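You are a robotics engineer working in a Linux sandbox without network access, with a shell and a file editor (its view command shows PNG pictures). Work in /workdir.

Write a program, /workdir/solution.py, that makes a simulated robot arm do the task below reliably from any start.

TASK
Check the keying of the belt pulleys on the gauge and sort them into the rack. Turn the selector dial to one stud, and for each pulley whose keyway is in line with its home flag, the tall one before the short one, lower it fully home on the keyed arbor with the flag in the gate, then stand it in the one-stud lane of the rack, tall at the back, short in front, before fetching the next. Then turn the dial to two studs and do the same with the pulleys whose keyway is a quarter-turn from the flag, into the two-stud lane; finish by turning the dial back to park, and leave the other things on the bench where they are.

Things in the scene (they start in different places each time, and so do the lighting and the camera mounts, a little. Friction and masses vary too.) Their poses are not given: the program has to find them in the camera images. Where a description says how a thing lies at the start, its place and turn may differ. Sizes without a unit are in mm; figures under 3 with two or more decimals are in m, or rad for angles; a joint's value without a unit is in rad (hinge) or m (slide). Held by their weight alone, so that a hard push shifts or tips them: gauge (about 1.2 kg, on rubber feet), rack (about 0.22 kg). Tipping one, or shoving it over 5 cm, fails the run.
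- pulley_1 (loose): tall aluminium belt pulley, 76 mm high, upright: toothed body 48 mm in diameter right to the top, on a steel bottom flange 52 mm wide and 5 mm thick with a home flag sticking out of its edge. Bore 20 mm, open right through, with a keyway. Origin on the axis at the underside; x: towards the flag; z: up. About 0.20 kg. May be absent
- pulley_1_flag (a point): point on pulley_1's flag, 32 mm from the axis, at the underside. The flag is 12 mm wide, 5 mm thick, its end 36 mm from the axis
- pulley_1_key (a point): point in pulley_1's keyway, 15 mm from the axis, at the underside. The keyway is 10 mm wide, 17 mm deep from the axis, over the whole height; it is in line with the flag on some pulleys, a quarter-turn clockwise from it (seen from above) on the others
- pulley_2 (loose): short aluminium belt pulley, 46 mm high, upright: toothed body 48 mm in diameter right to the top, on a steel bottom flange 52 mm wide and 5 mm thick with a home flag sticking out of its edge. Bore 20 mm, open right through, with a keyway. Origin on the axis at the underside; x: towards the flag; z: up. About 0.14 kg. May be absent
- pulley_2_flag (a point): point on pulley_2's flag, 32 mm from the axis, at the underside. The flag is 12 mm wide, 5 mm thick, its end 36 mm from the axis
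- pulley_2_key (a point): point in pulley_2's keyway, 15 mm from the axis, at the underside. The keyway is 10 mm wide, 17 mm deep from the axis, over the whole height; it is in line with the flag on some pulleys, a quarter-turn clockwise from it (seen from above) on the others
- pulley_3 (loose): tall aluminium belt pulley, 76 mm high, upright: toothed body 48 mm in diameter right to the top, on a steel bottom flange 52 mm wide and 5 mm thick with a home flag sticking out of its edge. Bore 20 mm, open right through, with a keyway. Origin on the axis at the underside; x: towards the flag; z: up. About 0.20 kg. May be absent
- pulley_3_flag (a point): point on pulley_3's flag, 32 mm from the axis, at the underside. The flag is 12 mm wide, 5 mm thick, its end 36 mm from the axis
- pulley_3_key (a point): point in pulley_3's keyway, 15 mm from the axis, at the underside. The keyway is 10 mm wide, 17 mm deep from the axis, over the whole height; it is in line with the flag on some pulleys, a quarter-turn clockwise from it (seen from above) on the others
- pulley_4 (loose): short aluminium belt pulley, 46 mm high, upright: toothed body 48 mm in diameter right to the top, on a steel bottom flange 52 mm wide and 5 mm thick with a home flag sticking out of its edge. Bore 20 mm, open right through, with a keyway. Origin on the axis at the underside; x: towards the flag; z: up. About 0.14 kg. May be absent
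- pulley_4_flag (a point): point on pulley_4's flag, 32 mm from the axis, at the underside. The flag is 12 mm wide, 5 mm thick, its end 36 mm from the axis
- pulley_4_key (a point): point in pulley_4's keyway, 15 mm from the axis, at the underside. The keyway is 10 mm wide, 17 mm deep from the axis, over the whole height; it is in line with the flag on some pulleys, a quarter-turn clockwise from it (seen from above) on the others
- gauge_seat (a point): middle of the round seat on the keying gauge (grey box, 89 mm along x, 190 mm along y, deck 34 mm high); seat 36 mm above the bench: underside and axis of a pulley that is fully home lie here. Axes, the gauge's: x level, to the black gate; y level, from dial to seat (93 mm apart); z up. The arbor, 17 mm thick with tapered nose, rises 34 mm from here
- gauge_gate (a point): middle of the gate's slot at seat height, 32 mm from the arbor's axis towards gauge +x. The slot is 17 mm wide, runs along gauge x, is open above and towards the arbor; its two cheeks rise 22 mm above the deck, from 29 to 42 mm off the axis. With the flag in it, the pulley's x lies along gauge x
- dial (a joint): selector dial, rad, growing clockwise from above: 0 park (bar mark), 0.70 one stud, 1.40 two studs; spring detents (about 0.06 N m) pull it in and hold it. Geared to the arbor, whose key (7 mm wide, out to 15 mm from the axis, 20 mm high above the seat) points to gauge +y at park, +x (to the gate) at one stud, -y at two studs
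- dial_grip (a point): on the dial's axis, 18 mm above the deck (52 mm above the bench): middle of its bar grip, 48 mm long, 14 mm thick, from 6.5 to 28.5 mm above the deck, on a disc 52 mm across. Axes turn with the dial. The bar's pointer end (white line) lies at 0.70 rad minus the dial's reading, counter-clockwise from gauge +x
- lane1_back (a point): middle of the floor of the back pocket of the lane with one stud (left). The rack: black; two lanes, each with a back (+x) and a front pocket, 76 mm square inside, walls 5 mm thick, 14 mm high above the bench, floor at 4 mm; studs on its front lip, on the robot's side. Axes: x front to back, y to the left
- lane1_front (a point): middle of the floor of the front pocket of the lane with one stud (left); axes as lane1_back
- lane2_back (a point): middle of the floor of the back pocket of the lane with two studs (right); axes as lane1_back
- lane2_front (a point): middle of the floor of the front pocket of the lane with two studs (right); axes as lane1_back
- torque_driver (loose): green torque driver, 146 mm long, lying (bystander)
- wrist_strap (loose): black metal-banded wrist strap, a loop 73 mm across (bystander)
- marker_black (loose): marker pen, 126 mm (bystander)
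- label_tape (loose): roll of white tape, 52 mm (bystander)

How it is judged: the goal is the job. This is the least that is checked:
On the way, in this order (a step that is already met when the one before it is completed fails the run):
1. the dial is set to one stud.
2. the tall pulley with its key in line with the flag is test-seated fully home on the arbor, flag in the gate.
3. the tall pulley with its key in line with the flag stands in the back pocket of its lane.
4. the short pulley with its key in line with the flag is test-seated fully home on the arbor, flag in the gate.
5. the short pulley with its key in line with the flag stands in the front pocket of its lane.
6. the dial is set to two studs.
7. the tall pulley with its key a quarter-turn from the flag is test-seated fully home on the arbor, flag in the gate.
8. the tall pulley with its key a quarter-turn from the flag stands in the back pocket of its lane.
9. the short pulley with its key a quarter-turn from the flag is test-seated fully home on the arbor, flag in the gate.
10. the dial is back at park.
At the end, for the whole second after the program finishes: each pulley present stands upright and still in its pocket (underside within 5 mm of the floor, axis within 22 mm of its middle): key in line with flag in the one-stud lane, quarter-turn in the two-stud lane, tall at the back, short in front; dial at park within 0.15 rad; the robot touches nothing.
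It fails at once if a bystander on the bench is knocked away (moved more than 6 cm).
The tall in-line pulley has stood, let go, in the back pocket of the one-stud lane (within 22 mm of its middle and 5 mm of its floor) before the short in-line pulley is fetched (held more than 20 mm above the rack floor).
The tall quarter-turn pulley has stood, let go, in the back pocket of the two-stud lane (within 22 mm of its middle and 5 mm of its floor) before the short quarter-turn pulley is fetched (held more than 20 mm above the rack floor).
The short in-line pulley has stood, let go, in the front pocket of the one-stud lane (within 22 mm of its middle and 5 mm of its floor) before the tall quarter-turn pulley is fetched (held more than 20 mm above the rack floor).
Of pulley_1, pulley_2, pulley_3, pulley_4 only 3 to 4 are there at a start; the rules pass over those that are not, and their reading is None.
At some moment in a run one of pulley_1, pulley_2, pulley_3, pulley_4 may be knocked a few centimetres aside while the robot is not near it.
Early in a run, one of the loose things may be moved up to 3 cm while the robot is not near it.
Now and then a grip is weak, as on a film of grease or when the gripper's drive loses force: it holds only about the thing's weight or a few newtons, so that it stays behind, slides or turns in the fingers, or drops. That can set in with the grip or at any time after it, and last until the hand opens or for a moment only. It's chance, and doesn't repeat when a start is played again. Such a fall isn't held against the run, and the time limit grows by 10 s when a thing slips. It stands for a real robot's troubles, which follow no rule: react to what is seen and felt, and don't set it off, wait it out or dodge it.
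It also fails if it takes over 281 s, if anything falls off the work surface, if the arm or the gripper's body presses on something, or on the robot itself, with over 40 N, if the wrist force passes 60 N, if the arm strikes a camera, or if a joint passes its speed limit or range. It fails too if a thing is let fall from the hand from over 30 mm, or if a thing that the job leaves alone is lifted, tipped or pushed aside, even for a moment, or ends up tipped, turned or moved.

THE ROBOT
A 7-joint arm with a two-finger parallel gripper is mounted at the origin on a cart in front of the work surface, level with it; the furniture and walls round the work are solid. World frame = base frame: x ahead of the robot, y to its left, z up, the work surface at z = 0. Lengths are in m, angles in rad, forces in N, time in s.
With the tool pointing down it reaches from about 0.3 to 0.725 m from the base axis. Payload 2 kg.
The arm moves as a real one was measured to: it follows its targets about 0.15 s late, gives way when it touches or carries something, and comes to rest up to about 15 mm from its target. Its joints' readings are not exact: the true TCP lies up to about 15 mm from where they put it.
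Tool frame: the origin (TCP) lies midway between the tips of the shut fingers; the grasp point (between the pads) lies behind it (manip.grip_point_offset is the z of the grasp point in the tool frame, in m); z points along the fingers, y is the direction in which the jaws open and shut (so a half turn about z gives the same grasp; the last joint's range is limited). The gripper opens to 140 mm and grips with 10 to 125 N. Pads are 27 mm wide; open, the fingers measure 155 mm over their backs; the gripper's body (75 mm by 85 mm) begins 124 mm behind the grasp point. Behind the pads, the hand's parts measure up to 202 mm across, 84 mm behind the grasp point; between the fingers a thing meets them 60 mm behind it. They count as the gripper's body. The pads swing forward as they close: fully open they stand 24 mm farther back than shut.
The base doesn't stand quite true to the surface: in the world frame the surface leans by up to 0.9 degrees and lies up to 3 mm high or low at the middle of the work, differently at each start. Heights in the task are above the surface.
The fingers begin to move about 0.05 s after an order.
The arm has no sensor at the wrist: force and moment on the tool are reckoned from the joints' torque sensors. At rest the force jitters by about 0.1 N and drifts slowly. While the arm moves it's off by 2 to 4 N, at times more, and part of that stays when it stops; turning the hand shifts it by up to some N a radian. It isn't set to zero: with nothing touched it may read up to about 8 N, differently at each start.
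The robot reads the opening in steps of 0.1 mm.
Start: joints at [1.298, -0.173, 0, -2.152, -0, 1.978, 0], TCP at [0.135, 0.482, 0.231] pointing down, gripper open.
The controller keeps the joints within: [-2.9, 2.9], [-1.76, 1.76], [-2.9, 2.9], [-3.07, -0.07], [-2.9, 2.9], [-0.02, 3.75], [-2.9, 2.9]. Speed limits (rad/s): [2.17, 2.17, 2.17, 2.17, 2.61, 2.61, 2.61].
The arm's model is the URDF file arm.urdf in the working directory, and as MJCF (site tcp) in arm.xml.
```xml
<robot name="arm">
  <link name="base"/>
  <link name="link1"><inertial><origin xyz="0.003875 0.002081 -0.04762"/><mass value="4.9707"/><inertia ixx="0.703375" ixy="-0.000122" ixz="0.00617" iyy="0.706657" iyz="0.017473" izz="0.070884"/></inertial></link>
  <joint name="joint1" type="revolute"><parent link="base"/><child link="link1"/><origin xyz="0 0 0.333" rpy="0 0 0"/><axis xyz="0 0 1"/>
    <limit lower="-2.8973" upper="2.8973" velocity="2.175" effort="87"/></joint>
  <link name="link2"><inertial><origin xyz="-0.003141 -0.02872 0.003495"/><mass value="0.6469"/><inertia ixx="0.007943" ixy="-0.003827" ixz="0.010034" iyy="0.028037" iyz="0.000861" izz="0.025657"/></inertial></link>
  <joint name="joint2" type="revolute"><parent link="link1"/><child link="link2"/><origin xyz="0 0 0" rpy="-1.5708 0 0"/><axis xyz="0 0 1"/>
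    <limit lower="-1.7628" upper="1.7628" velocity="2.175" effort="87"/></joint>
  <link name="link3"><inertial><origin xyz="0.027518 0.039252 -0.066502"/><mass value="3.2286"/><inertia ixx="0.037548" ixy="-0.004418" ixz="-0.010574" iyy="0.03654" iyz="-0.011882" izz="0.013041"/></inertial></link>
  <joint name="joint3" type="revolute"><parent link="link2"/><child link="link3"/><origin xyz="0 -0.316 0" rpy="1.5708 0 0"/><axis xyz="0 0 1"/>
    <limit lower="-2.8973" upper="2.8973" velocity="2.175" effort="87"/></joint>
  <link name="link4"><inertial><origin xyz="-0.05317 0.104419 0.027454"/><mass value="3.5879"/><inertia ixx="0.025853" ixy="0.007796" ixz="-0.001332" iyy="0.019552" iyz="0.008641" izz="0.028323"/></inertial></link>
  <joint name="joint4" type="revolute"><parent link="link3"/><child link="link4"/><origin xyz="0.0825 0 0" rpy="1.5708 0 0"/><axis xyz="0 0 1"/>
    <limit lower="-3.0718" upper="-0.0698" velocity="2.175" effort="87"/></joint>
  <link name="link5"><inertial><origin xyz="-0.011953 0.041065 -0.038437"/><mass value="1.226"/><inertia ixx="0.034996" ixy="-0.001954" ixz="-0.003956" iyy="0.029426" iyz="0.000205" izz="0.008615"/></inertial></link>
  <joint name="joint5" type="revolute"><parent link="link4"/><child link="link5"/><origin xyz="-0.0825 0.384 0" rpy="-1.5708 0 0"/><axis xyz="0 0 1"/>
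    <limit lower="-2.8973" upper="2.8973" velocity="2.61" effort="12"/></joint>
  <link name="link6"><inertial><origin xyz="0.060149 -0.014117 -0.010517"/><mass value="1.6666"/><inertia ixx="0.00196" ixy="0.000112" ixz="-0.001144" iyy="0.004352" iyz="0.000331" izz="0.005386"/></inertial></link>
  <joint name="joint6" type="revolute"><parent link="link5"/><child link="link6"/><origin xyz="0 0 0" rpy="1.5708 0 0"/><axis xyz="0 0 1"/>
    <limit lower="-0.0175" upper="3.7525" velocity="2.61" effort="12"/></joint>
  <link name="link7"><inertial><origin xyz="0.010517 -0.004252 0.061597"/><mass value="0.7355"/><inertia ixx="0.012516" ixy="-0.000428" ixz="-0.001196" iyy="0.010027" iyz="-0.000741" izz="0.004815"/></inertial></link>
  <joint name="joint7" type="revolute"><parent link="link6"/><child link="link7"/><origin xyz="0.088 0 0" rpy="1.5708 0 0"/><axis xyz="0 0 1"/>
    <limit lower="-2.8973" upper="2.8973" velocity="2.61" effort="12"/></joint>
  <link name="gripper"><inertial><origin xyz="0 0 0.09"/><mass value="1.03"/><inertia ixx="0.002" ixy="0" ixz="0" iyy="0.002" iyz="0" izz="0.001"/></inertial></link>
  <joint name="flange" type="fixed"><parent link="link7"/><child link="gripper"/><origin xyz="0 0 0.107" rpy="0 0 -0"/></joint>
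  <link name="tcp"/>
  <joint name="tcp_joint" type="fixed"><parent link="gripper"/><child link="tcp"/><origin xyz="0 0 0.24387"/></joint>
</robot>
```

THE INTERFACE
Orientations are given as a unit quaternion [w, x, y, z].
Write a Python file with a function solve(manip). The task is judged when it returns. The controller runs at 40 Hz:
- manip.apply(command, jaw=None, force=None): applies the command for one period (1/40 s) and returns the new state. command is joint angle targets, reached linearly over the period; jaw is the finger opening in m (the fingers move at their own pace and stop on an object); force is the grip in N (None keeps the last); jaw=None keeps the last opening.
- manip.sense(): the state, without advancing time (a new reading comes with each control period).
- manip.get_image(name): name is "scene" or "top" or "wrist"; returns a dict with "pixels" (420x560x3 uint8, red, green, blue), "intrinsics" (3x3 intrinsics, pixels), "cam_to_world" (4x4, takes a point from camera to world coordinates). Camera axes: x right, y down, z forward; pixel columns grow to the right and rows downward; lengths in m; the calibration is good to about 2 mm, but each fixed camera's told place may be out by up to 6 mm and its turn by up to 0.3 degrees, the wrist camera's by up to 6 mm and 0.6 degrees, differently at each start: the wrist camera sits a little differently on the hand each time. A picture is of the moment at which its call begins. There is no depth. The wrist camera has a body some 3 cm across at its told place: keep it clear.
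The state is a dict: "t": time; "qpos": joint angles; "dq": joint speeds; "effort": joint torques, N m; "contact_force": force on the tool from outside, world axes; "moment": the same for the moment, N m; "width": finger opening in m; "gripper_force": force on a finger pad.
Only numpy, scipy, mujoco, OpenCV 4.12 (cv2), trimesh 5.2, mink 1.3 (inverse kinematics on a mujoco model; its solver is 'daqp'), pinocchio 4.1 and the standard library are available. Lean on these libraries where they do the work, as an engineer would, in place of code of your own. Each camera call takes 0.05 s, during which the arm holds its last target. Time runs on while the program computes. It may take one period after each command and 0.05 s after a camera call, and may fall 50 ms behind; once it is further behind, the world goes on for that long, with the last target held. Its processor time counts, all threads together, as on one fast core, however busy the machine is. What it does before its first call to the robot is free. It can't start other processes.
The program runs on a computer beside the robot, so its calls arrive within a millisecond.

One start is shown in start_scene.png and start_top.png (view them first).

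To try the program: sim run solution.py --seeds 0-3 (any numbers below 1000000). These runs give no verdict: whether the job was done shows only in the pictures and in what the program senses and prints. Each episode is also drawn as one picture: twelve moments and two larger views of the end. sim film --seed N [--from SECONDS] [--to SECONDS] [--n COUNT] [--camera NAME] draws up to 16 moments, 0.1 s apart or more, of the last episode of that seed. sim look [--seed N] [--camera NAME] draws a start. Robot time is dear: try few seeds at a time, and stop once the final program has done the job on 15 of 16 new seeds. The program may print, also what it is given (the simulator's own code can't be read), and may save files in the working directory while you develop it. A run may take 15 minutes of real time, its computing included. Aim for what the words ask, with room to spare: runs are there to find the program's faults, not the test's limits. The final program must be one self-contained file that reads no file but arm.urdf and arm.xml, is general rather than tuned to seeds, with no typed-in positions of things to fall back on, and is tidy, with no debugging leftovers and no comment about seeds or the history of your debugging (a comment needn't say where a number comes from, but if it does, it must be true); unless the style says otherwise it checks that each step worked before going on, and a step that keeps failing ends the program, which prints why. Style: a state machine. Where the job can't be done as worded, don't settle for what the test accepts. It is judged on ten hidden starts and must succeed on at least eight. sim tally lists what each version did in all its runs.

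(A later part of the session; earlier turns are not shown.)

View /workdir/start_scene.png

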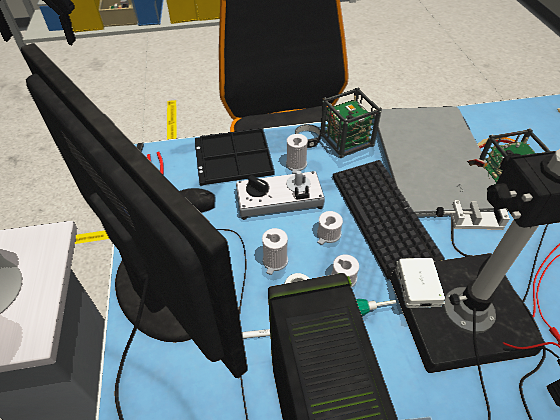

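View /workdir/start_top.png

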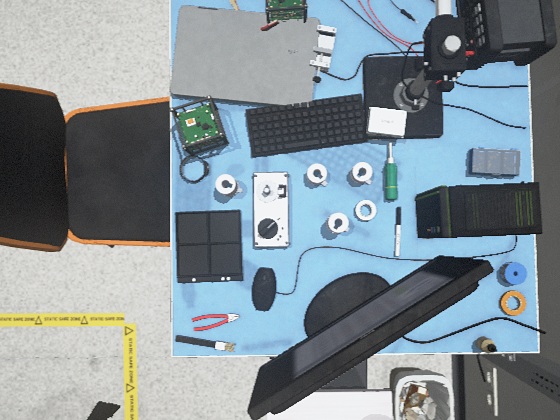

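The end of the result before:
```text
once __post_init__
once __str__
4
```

```bash
cd /workdir && sim run solution.py --seeds 100-103 2>&1 | tee final_a.log
```

```text
seed 100: ran (133.71 s, 2.68 s of it while the program computed)
  peaks (forces smoothed over 0.04 s; joint_speed as a share of its limit): {'wrist_N': 12.45, 'joint_speed': 0.71}
  printed:
      26.6 s  dial set to 0.70 (reads 0.71)
      37.8 s  tall in-line pulley seated fully home
      46.1 s  tall in-line pulley stands in its pocket
      54.7 s  the short in-line pulley has slid -3 mm and turned +0.23 rad in the fingers
      57.6 s  the short in-line pulley has slid +6 mm and turned +0.00 rad in the fingers
      58.3 s  short in-line pulley seated fully home
      73.4 s  short in-line pulley stands in its pocket
      81.0 s  dial set to 1.40 (reads 1.38)
      91.7 s  tall quarter-turn pulley seated fully home
     100.9 s  tall quarter-turn pulley stands in its pocket
     111.3 s  short quarter-turn pulley seated fully home
     120.2 s  short quarter-turn pulley stands in its pocket
     130.4 s  dial set to 0.00 (reads 0.01)
     132.0 s  done: 4 pulleys tested and racked, dial at park
seed 101: ran (128.52 s, 2.75 s of it while the program computed)
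  peaks (forces smoothed over 0.04 s; joint_speed as a share of its limit): {'wrist_N': 7.95, 'joint_speed': 0.72}
  printed:
      26.9 s  dial set to 0.70 (reads 0.69)
      37.7 s  tall in-line pulley seated fully home
      46.1 s  tall in-line pulley stands in its pocket
      57.8 s  short in-line pulley seated fully home
      67.5 s  short in-line pulley stands in its pocket
      75.2 s  dial set to 1.40 (reads 1.38)
      85.3 s  tall quarter-turn pulley seated fully home
      94.9 s  tall quarter-turn pulley stands in its pocket
     106.4 s  short quarter-turn pulley seated fully home
     115.9 s  short quarter-turn pulley stands in its pocket
     125.1 s  dial set to 0.00 (reads -0.01)
     126.8 s  done: 4 pulleys tested and racked, dial at park
seed 102: ran (135.96 s, 2.96 s of it while the program computed)
  peaks (forces smoothed over 0.04 s; joint_speed as a share of its limit): {'wrist_N': 7.82, 'joint_speed': 0.72}
  printed:
      27.1 s  dial set to 0.70 (reads 0.70)
      38.0 s  tall in-line pulley seated fully home
      46.1 s  tall in-line pulley stands in its pocket
      57.8 s  short in-line pulley seated fully home
      67.2 s  short in-line pulley stands in its pocket
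      74.8 s  dial set to 1.40 (reads 1.39)
      86.0 s  tall quarter-turn pulley seated fully home
      95.0 s  tall quarter-turn pulley stands in its pocket
     106.9 s  short quarter-turn pulley seated fully home
     121.6 s  short quarter-turn pulley stands in its pocket
     132.7 s  dial set to 0.00 (reads 0.02)
     134.3 s  done: 4 pulleys tested and racked, dial at park
seed 103: ran (139.32 s, 2.92 s of it while the program computed)
  peaks (forces smoothed over 0.04 s; joint_speed as a share of its limit): {'wrist_N': 8.52, 'joint_speed': 0.74}
  printed:
      26.4 s  dial set to 0.70 (reads 0.70)
      37.0 s  tall in-line pulley seated fully home
      45.3 s  tall in-line pulley stands in its pocket
      58.4 s  short in-line pulley seated fully home
      67.7 s  short in-line pulley stands in its pocket
      75.2 s  dial set to 1.40 (reads 1.39)
      97.1 s  tall quarter-turn pulley seated fully home
     106.4 s  tall quarter-turn pulley stands in its pocket
     117.3 s  short quarter-turn pulley seated fully home
     126.7 s  short quarter-turn pulley stands in its pocket
     136.0 s  dial set to 0.00 (reads 0.02)
     137.7 s  done: 4 pulleys tested and racked, dial at park
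seed 100 drawn, picture: /workdir/pics/film_24_100.png
seed 101 drawn, picture: /workdir/pics/film_24_101.png
seed 102 drawn, picture: /workdir/pics/film_24_102.png
seed 103 drawn, picture: /workdir/pics/film_24_103.png
4 run
```

View /workdir/pics/film_24_100.png

```bash
cd /workdir && sim film --seed 100 --from 49 --to 66 --n 16; sim film --help | head -30
```

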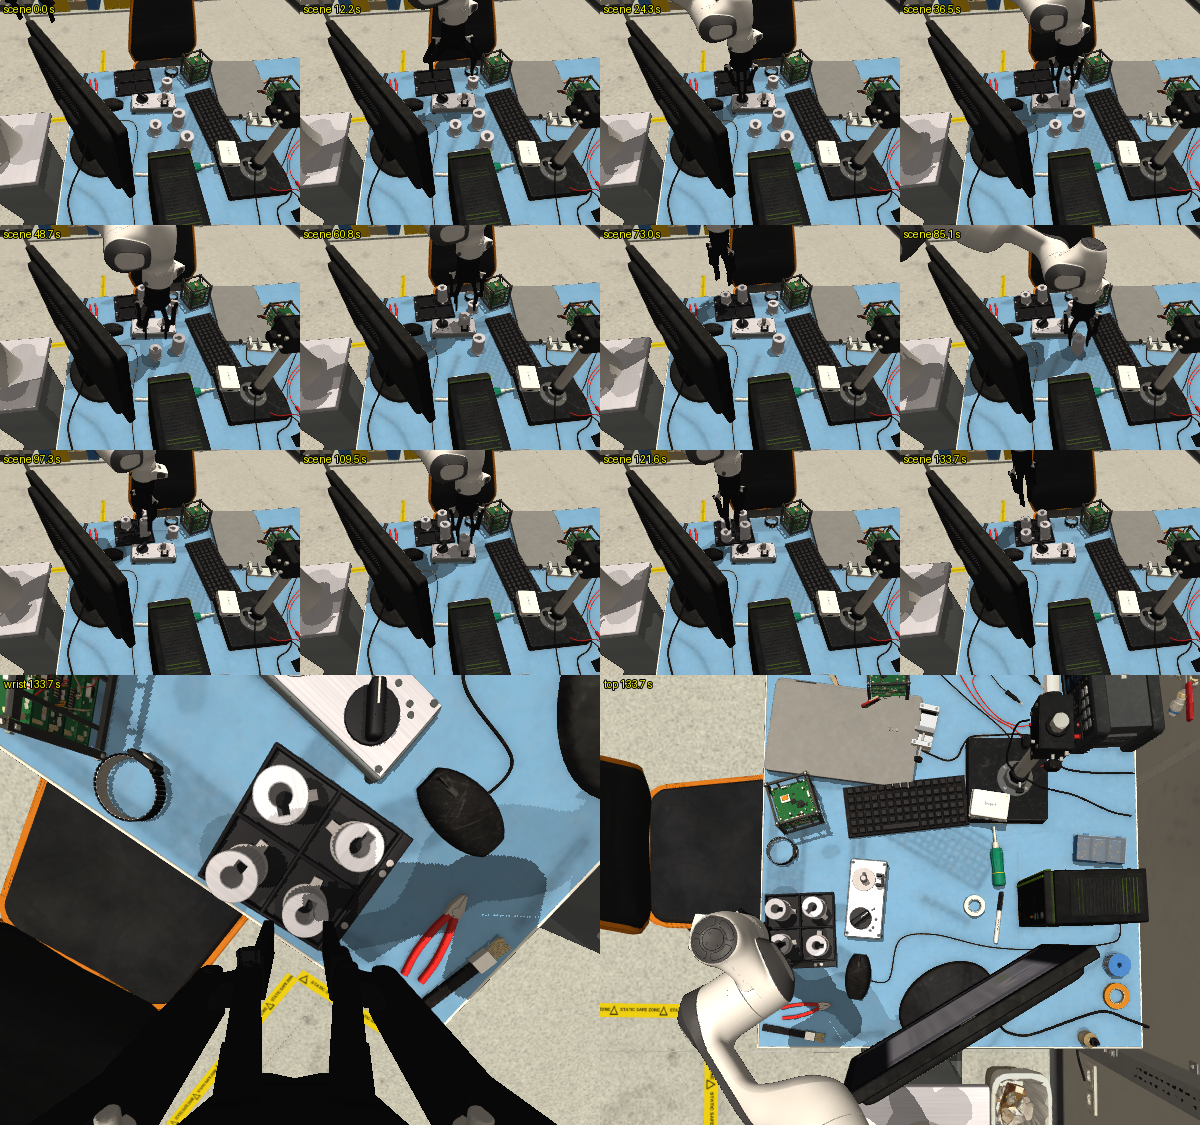

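```text
picture: /workdir/pics/part_4_100.png
usage: sim film [-h] [--seed SEED] [--from START] [--to STOP] [--n N]
                [--camera CAMERA]

options:
  -h, --help       show this help message and exit
  --seed SEED
  --from START
  --to STOP
  --n N
  --camera CAMERA
```

```bash
cd /workdir && sim film --seed 100 --from 52 --to 66 --n 12 --camera wrist; python - <<'E'
import cv2,numpy as np
ims=[cv2.imread(f'/workdir/pics/film_24_{s}.png')[675:] for s in (101,102,103)]
cv2.imwrite('/workdir/pics/ends.png',np.vstack(ims))
E
ls -t pics | head -3
```

View /workdir/pics/ends.png

```text
picture: /workdir/pics/part_5_100.png
ends.png
part_5_100.png
part_4_100.png
```

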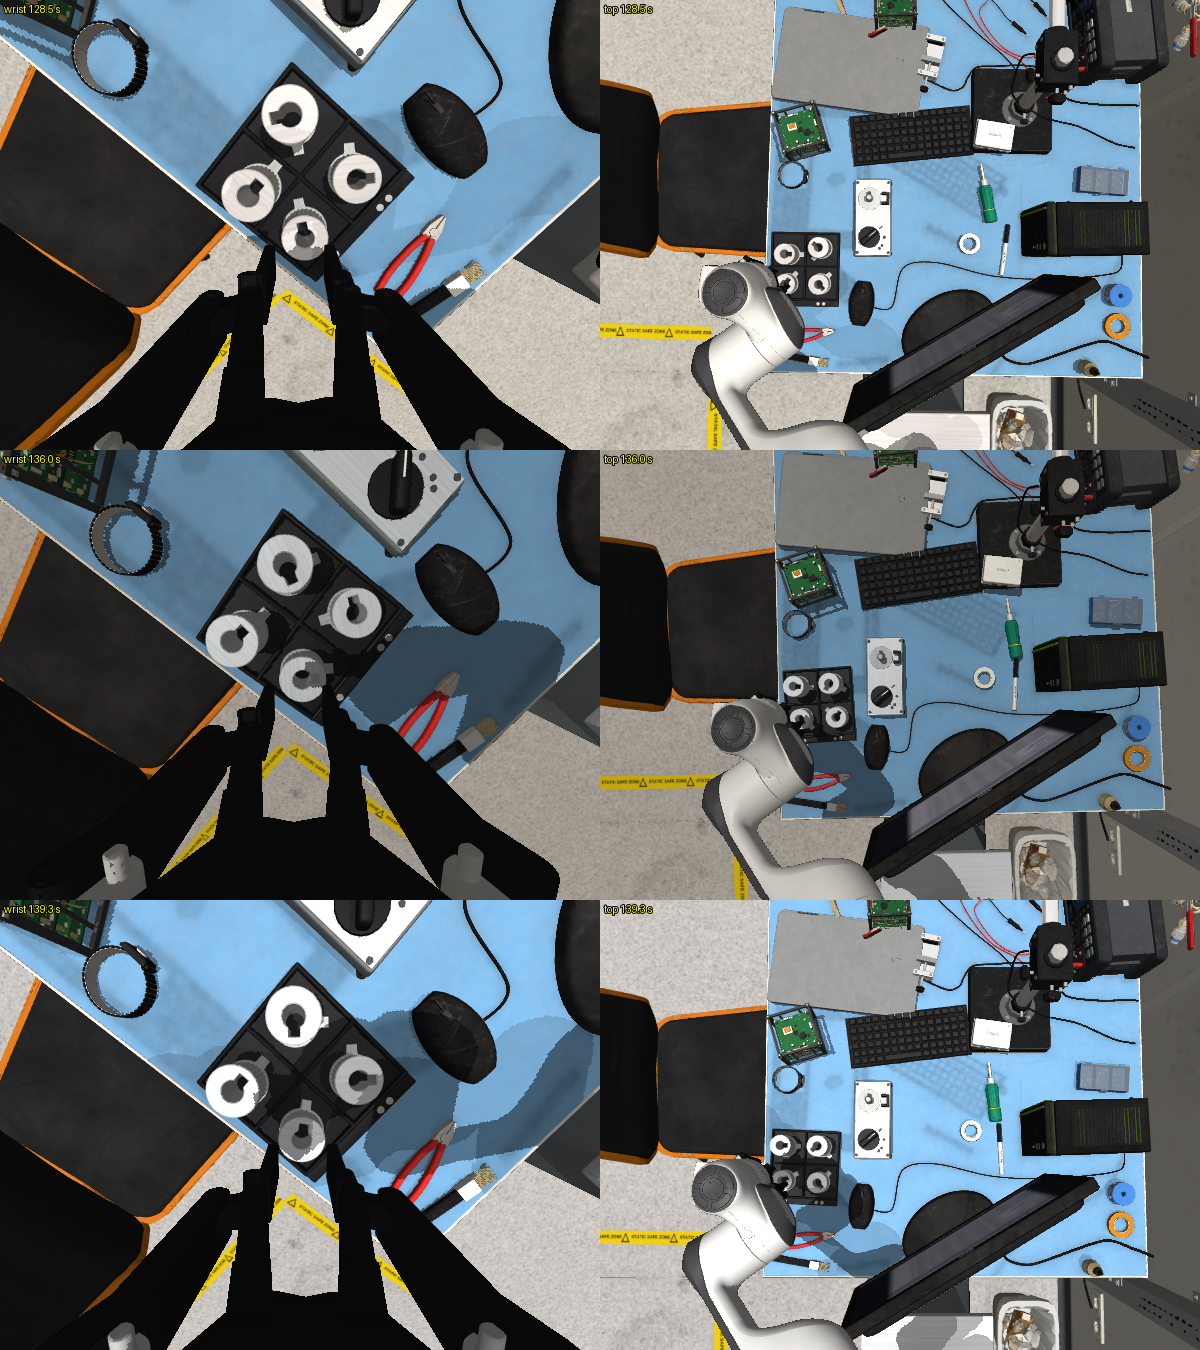

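View /workdir/pics/part_5_100.png

```bash
cd /workdir && sim run solution.py --seeds 104-107 2>&1 | tee final_b.log
```

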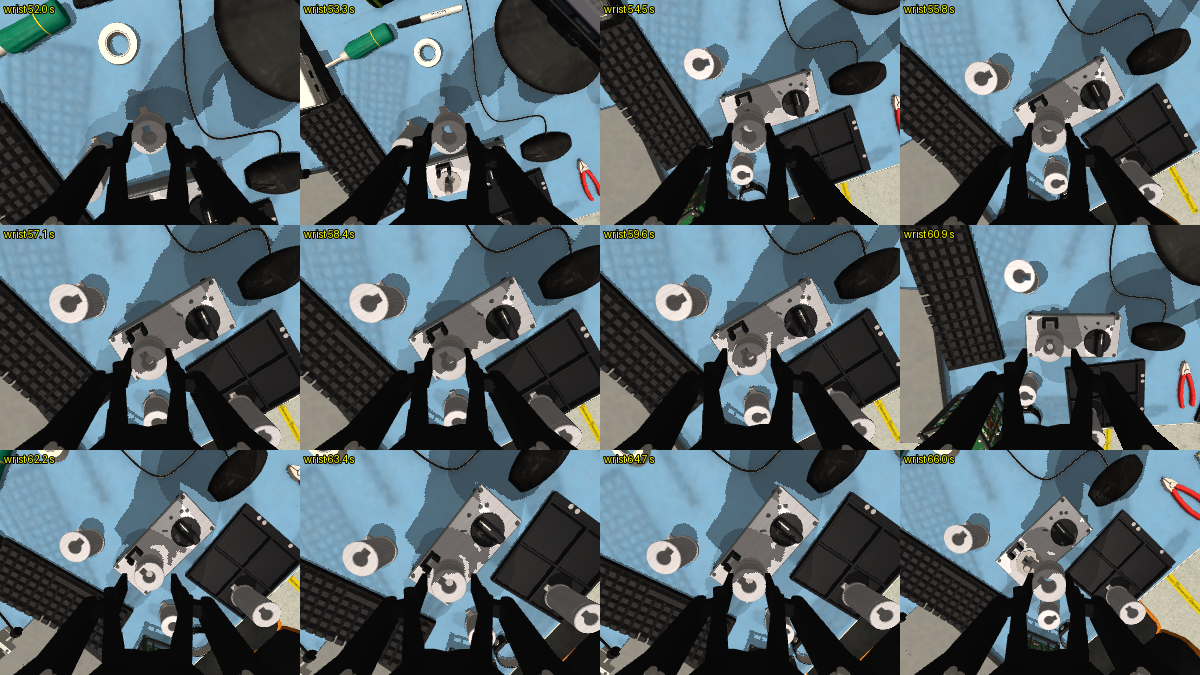

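```text
seed 104: ran (106.93 s, 2.48 s of it while the program computed)
  peaks (forces smoothed over 0.04 s; joint_speed as a share of its limit): {'wrist_N': 8.59, 'joint_speed': 0.75}
  printed:
      25.9 s  dial set to 0.70 (reads 0.70)
      36.9 s  tall in-line pulley seated fully home
      45.5 s  tall in-line pulley stands in its pocket
      53.3 s  dial set to 1.40 (reads 1.38)
      64.1 s  tall quarter-turn pulley seated fully home
      73.2 s  tall quarter-turn pulley stands in its pocket
      84.5 s  short quarter-turn pulley seated fully home
      93.4 s  short quarter-turn pulley stands in its pocket
     103.4 s  dial set to 0.00 (reads 0.01)
     105.3 s  done: 3 pulleys tested and racked, dial at park
seed 105: ran (107.11 s, 2.73 s of it while the program computed)
  peaks (forces smoothed over 0.04 s; joint_speed as a share of its limit): {'wrist_N': 8.35, 'joint_speed': 0.6}
  printed:
      25.3 s  dial set to 0.70 (reads 0.70)
      35.9 s  tall in-line pulley seated fully home
      44.1 s  tall in-line pulley stands in its pocket
      58.1 s  short in-line pulley seated fully home
      66.7 s  short in-line pulley stands in its pocket
      74.5 s  dial set to 1.40 (reads 1.36)
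      85.3 s  short quarter-turn pulley seated fully home
      93.8 s  short quarter-turn pulley stands in its pocket
     103.9 s  dial set to 0.00 (reads 0.02)
     105.5 s  done: 3 pulleys tested and racked, dial at park
seed 106: ran (105.85 s, 2.5 s of it while the program computed)
  peaks (forces smoothed over 0.04 s; joint_speed as a share of its limit): {'wrist_N': 12.05, 'joint_speed': 0.72}
  printed:
      25.1 s  dial set to 0.70 (reads 0.72)
      35.8 s  short in-line pulley seated fully home
      44.6 s  short in-line pulley stands in its pocket
      52.2 s  dial set to 1.40 (reads 1.40)
      63.4 s  tall quarter-turn pulley seated fully home
      72.0 s  tall quarter-turn pulley stands in its pocket
      84.1 s  short quarter-turn pulley seated fully home
      87.3 s  the short quarter-turn pulley has slid +4 mm and turned +0.00 rad in the fingers
      92.7 s  short quarter-turn pulley stands in its pocket
     102.6 s  dial set to 0.00 (reads 0.02)
     104.2 s  done: 3 pulleys tested and racked, dial at park
seed 107: ran (128.45 s, 2.6 s of it while the program computed)
  peaks (forces smoothed over 0.04 s; joint_speed as a share of its limit): {'wrist_N': 8.21, 'joint_speed': 0.71}
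  printed:
      27.0 s  dial set to 0.70 (reads 0.69)
      37.1 s  tall in-line pulley seated fully home
      45.3 s  tall in-line pulley stands in its pocket
      57.2 s  short in-line pulley seated fully home
      66.7 s  short in-line pulley stands in its pocket
      74.4 s  dial set to 1.40 (reads 1.38)
      84.9 s  tall quarter-turn pulley seated fully home
      94.2 s  tall quarter-turn pulley stands in its pocket
     106.6 s  short quarter-turn pulley seated fully home
     115.2 s  short quarter-turn pulley stands in its pocket
     125.1 s  dial set to 0.00 (reads 0.02)
     126.8 s  done: 4 pulleys tested and racked, dial at park
seed 104 drawn, picture: /workdir/pics/film_28_104.png
seed 105 drawn, picture: /workdir/pics/film_28_105.png
seed 106 drawn, picture: /workdir/pics/film_28_106.png
seed 107 drawn, picture: /workdir/pics/film_28_107.png
4 run
```

```bash
cd /workdir && sim film --seed 106 --from 82 --to 92 --n 12 --camera wrist; python - <<'E'
import cv2,numpy as np
ims=[cv2.imread(f'/workdir/pics/film_28_{s}.png')[675:] for s in (104,105,106,107)]
cv2.imwrite('/workdir/pics/ends.png',np.vstack(ims))
E
cp $(ls -t pics/part_*_106.png | head -1) pics/b.png
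```

View /workdir/pics/ends.png

View /workdir/pics/b.png

```text
picture: /workdir/pics/part_6_106.png
```

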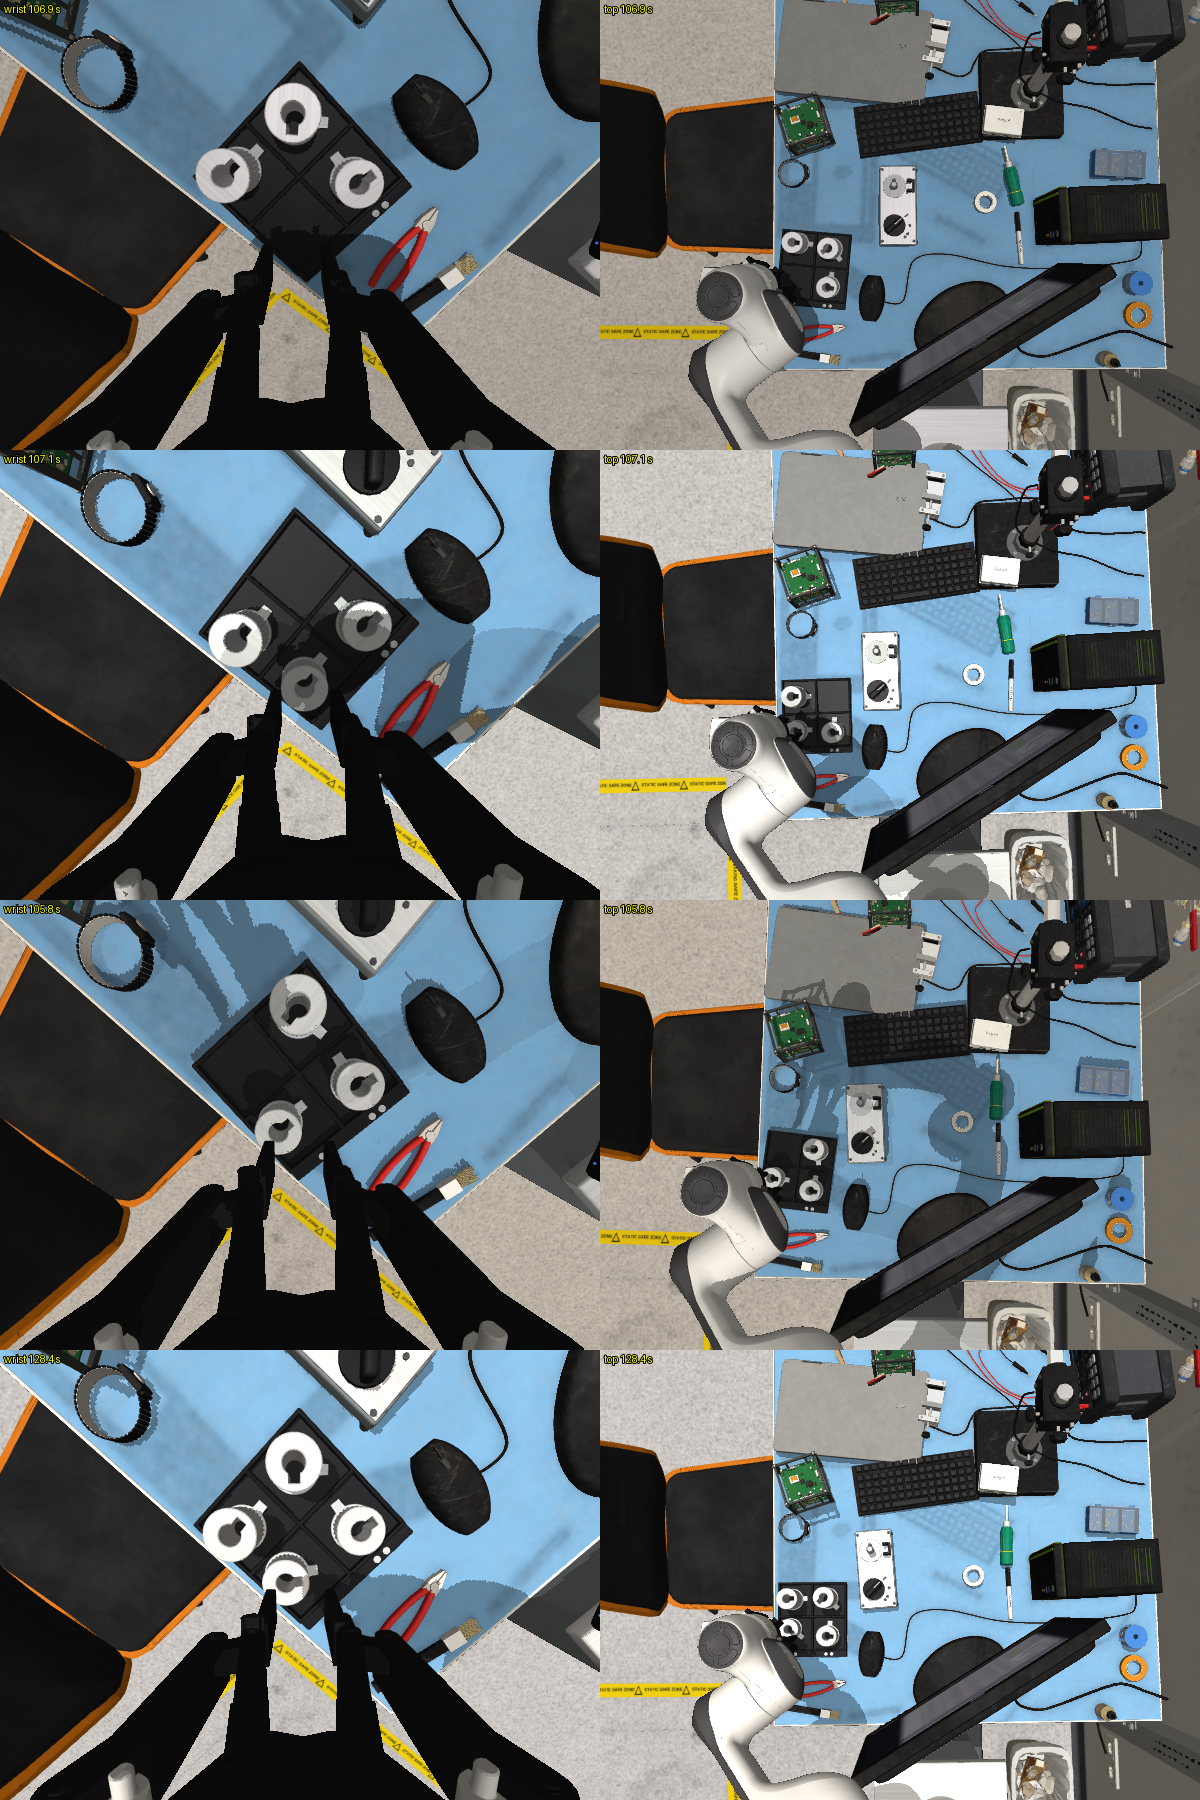

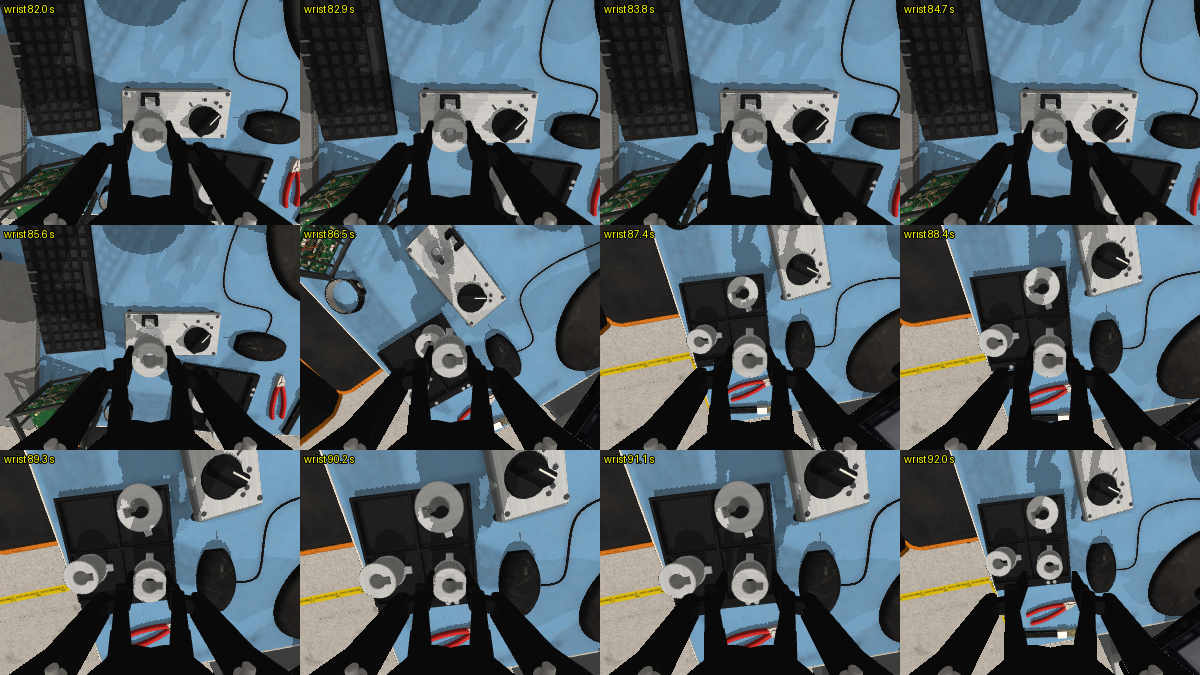

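```bash
cd /workdir && sim run solution.py --seeds 108-111 2>&1 | tee final_c.log
```

```text
seed 108: ran (127.75 s, 2.8 s of it while the program computed)
  peaks (forces smoothed over 0.04 s; joint_speed as a share of its limit): {'wrist_N': 9.0, 'joint_speed': 0.72}
  printed:
      26.6 s  dial set to 0.70 (reads 0.69)
      36.9 s  tall in-line pulley seated fully home
      45.1 s  tall in-line pulley stands in its pocket
      58.1 s  short in-line pulley seated fully home
      67.6 s  short in-line pulley stands in its pocket
      75.3 s  dial set to 1.40 (reads 1.39)
      86.0 s  tall quarter-turn pulley seated fully home
      95.2 s  tall quarter-turn pulley stands in its pocket
     105.9 s  short quarter-turn pulley seated fully home
     114.3 s  short quarter-turn pulley stands in its pocket
     124.5 s  dial set to 0.00 (reads 0.01)
     126.1 s  done: 4 pulleys tested and racked, dial at park
seed 109: ran (111.58 s, 2.58 s of it while the program computed)
  peaks (forces smoothed over 0.04 s; joint_speed as a share of its limit): {'wrist_N': 8.73, 'joint_speed': 0.71}
  printed:
      25.1 s  dial set to 0.70 (reads 0.70)
      37.1 s  short in-line pulley seated fully home
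      45.6 s  short in-line pulley stands in its pocket
      53.2 s  dial set to 1.40 (reads 1.38)
      63.6 s  tall quarter-turn pulley seated fully home
      72.0 s  tall quarter-turn pulley stands in its pocket
      77.9 s  grip failed: the grip on the short quarter-turn pulley is weak
      90.0 s  short quarter-turn pulley seated fully home
      99.1 s  short quarter-turn pulley stands in its pocket
     108.3 s  dial set to 0.00 (reads 0.03)
     110.0 s  done: 3 pulleys tested and racked, dial at park
seed 110: ran (127.87 s, 2.95 s of it while the program computed)
  peaks (forces smoothed over 0.04 s; joint_speed as a share of its limit): {'wrist_N': 8.58, 'joint_speed': 0.71}
  printed:
      26.8 s  dial set to 0.70 (reads 0.69)
      37.5 s  tall in-line pulley seated fully home
      45.8 s  tall in-line pulley stands in its pocket
      56.1 s  short in-line pulley seated fully home
      65.5 s  short in-line pulley stands in its pocket
      73.0 s  dial set to 1.40 (reads 1.39)
      84.2 s  tall quarter-turn pulley seated fully home
      93.7 s  tall quarter-turn pulley stands in its pocket
     105.9 s  short quarter-turn pulley seated fully home
     115.3 s  short quarter-turn pulley stands in its pocket
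     124.5 s  dial set to 0.00 (reads 0.01)
     126.2 s  done: 4 pulleys tested and racked, dial at park
seed 111: ran (32.41 s, 5.58 s of it while the program computed)
  peaks (forces smoothed over 0.04 s; joint_speed as a share of its limit): {'wrist_N': 1.31, 'joint_speed': 0.6}
  printed:
      17.1 s  inspect_pulleys failed: 2 of 3 pulleys were made out
      24.1 s  map_bench failed: fewer than three pulleys are to be seen
      26.1 s  map_bench failed: fewer than three pulleys are to be seen
      28.1 s  map_bench failed: fewer than three pulleys are to be seen
      30.1 s  giving up, as map_bench keeps failing: fewer than three pulleys are to be seen
seed 108 drawn, picture: /workdir/pics/film_32_108.png
seed 109 drawn, picture: /workdir/pics/film_32_109.png
seed 110 drawn, picture: /workdir/pics/film_32_110.png
seed 111 drawn, picture: /workdir/pics/film_32_111.png
4 run
```

View /workdir/pics/film_32_111.png

```bash
cd /workdir && sim look --seed 111 --camera top; cat part_dbg.py v.py; ls d | head -50
```

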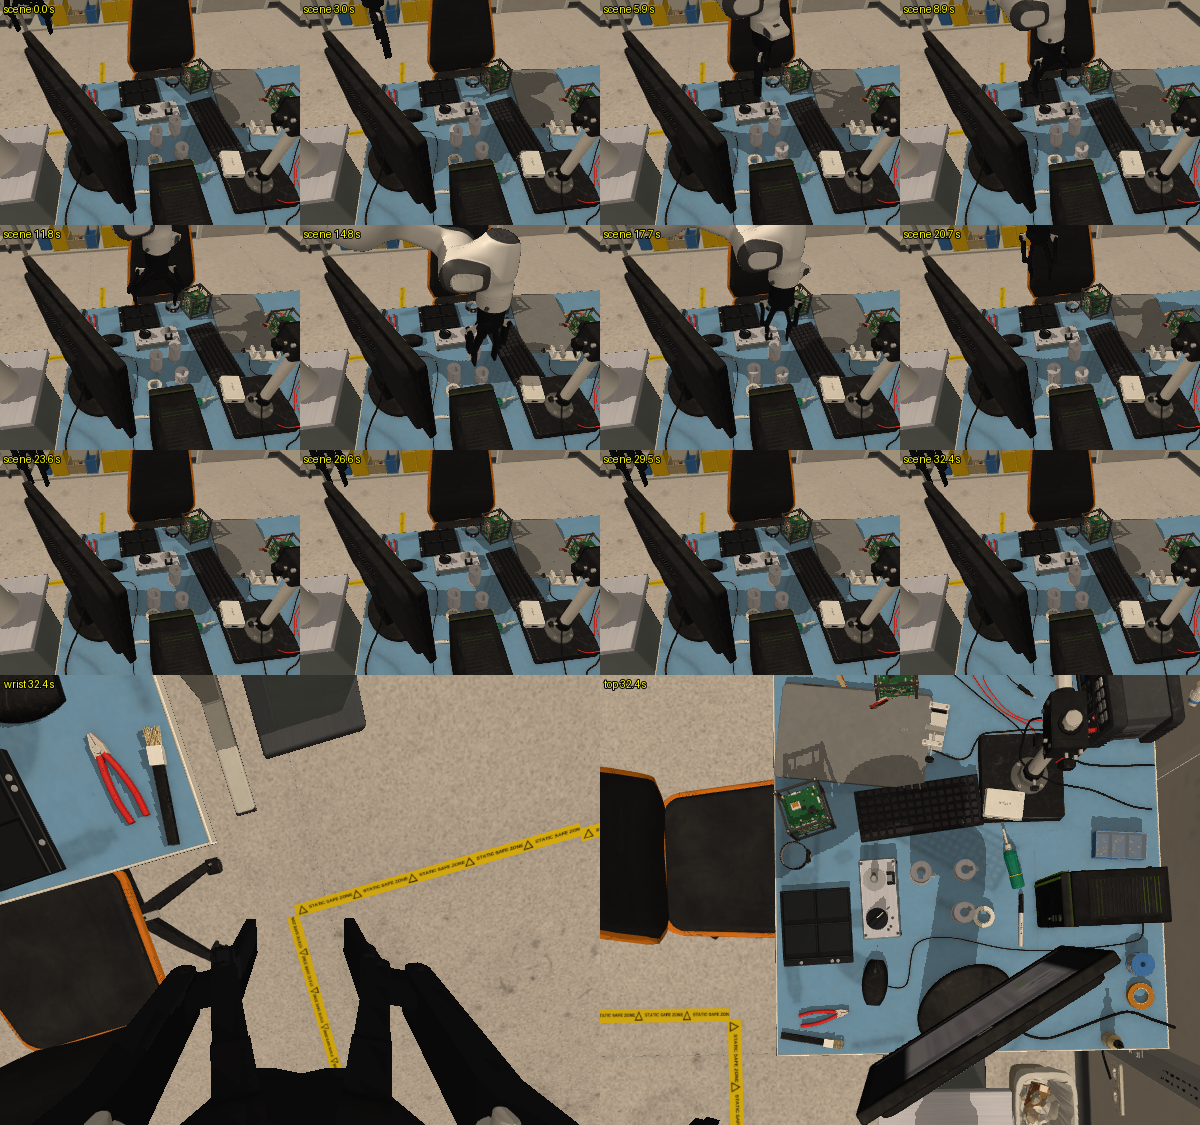

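```text
picture: /workdir/pics/look_14.png


# ---- development recorder (not part of solution.py)
import pickle as _pk, os as _os
_solve = solve
def solve(manip):
    log, views = [], []
    job = None
    _tick, _look = Arm.tick, Arm.look
    import sys
    def who():
        f = sys._getframe(2); names = []
        while f:
            if isinstance(f.f_locals.get("self"), Job) and f.f_code.co_name != "run": names.append(f.f_code.co_name)
            f = f.f_back
        return names[-1] if names else ""
    def tick(self, *a, **k):
        try: _tick(self, *a, **k)
        finally:
            s = self.state
            log.append(dict(t=s["t"], p=self.tool()[:3, 3], lag=self.lag(), F=s["contact_force"], M=s["moment"], w=s["width"], g=s["gripper_force"], st=who(), load=self.load, q=s["qpos"], ref=self.recent[-1], trim=self.trim.copy()))
    _vi = View.__init__
    def vi(self, image, camera, joints=None):
        _vi(self, image, camera, joints)
        j = job
        views.append(dict(image=image, camera=camera, t=j.arm.state["t"], st=who(), tool=j.arm.tool(), gauge=j.gauge, rack=j.rack, in_hand=j.in_hand, load=j.arm.load,
                          pulley=None if j.pulley is None else (j.pulley.height, j.pulley.quarter, j.pulley.pose), pulleys=[(p.height, p.quarter, p.pose) for p in j.pulleys]))
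    Arm.tick = tick; View.__init__ = vi
    job = Job(manip)
    try: job.run()
    finally:
        Arm.tick = _tick; View.__init__ = _vi
        name = "d/r_%05d.pk" % int(views[0]["camera"][0, 3] * 1e5)
        print("saved", name, "offsets", (job.arm.offsets * 1e3).round(0), "tilt", (job.arm.base[2, :2] * 1e3).round(1))
        _pk.dump(dict(log=log, views=views), open(name, "wb"))

def DBG(*a):
    print("         ", *[x if isinstance(x, (str, int)) else np.round(np.float64(x), 2) for x in a])
import sys
from solution import *
from u import mont, pickle, glob
np.set_printoptions(linewidth=200,suppress=True,precision=1)
def load(n): return pickle.load(open(glob.glob(f'd/*{n}*')[-1],'rb'))
def draw(im,v,ol,c=(255,0,0),f=2):
    for p in v.project(ol[:,0]): cv2.circle(im,(int((p[0]+.5)*f*16-8),int((p[1]+.5)*f*16-8)),12,c,-1,shift=4)
up=lambda p,f=2:cv2.resize(p,None,fx=f,fy=f,interpolation=cv2.INTER_CUBIC)
def outline(v,h,q,T): return moved(T,np.concatenate([(p:=Pulley(h,q,T,T)).rim,p.bore,p.keyway,flag_outline(h,v.eye_in(T))]))
def show(d,t0,t1,f=3,box=(130,330,185,385),cols=3,ov=True):
    o=[];l=[]
    for w in d['views']:
        if not t0<=w['t']<=t1: continue
        v=View(w['image'],w['camera']);im=up(w['image']['pixels'],f)
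        if w['pulley'] and ov:
            h,q,T=w['pulley']
            if w['load']:T=w['tool']@w['in_hand']
            draw(im,v,outline(v,h,q,T),f=f)
        o.append(im[box[0]*f:box[1]*f,box[2]*f:box[3]*f]);l.append('%.1f %s'%(w['t'],w['st']))
    mont('a.png',o,cols,labels=l)
def logs(d,t0,t1,k=2):
    for l in [l for l in d['log'] if t0<=l['t']<=t1][::k]: print('%.2f'%l['t'],l['st'],l['p']*1e3,l['lag']*1e3,l['F'],'%.1f %.1f'%(l['w']*1e3,l['g']))
p0_1799226188.962.pk
p0_1799226189.004.pk
p1.pk
p2_1799226709_5323.pk
p2_1799226710_5143.pk
p2_1799226711_5488.pk
r_50877.pk
r_51254.pk
r_51435.pk
r_53113.pk
r_53235.pk
r_54602.pk
r_54880.pk
```

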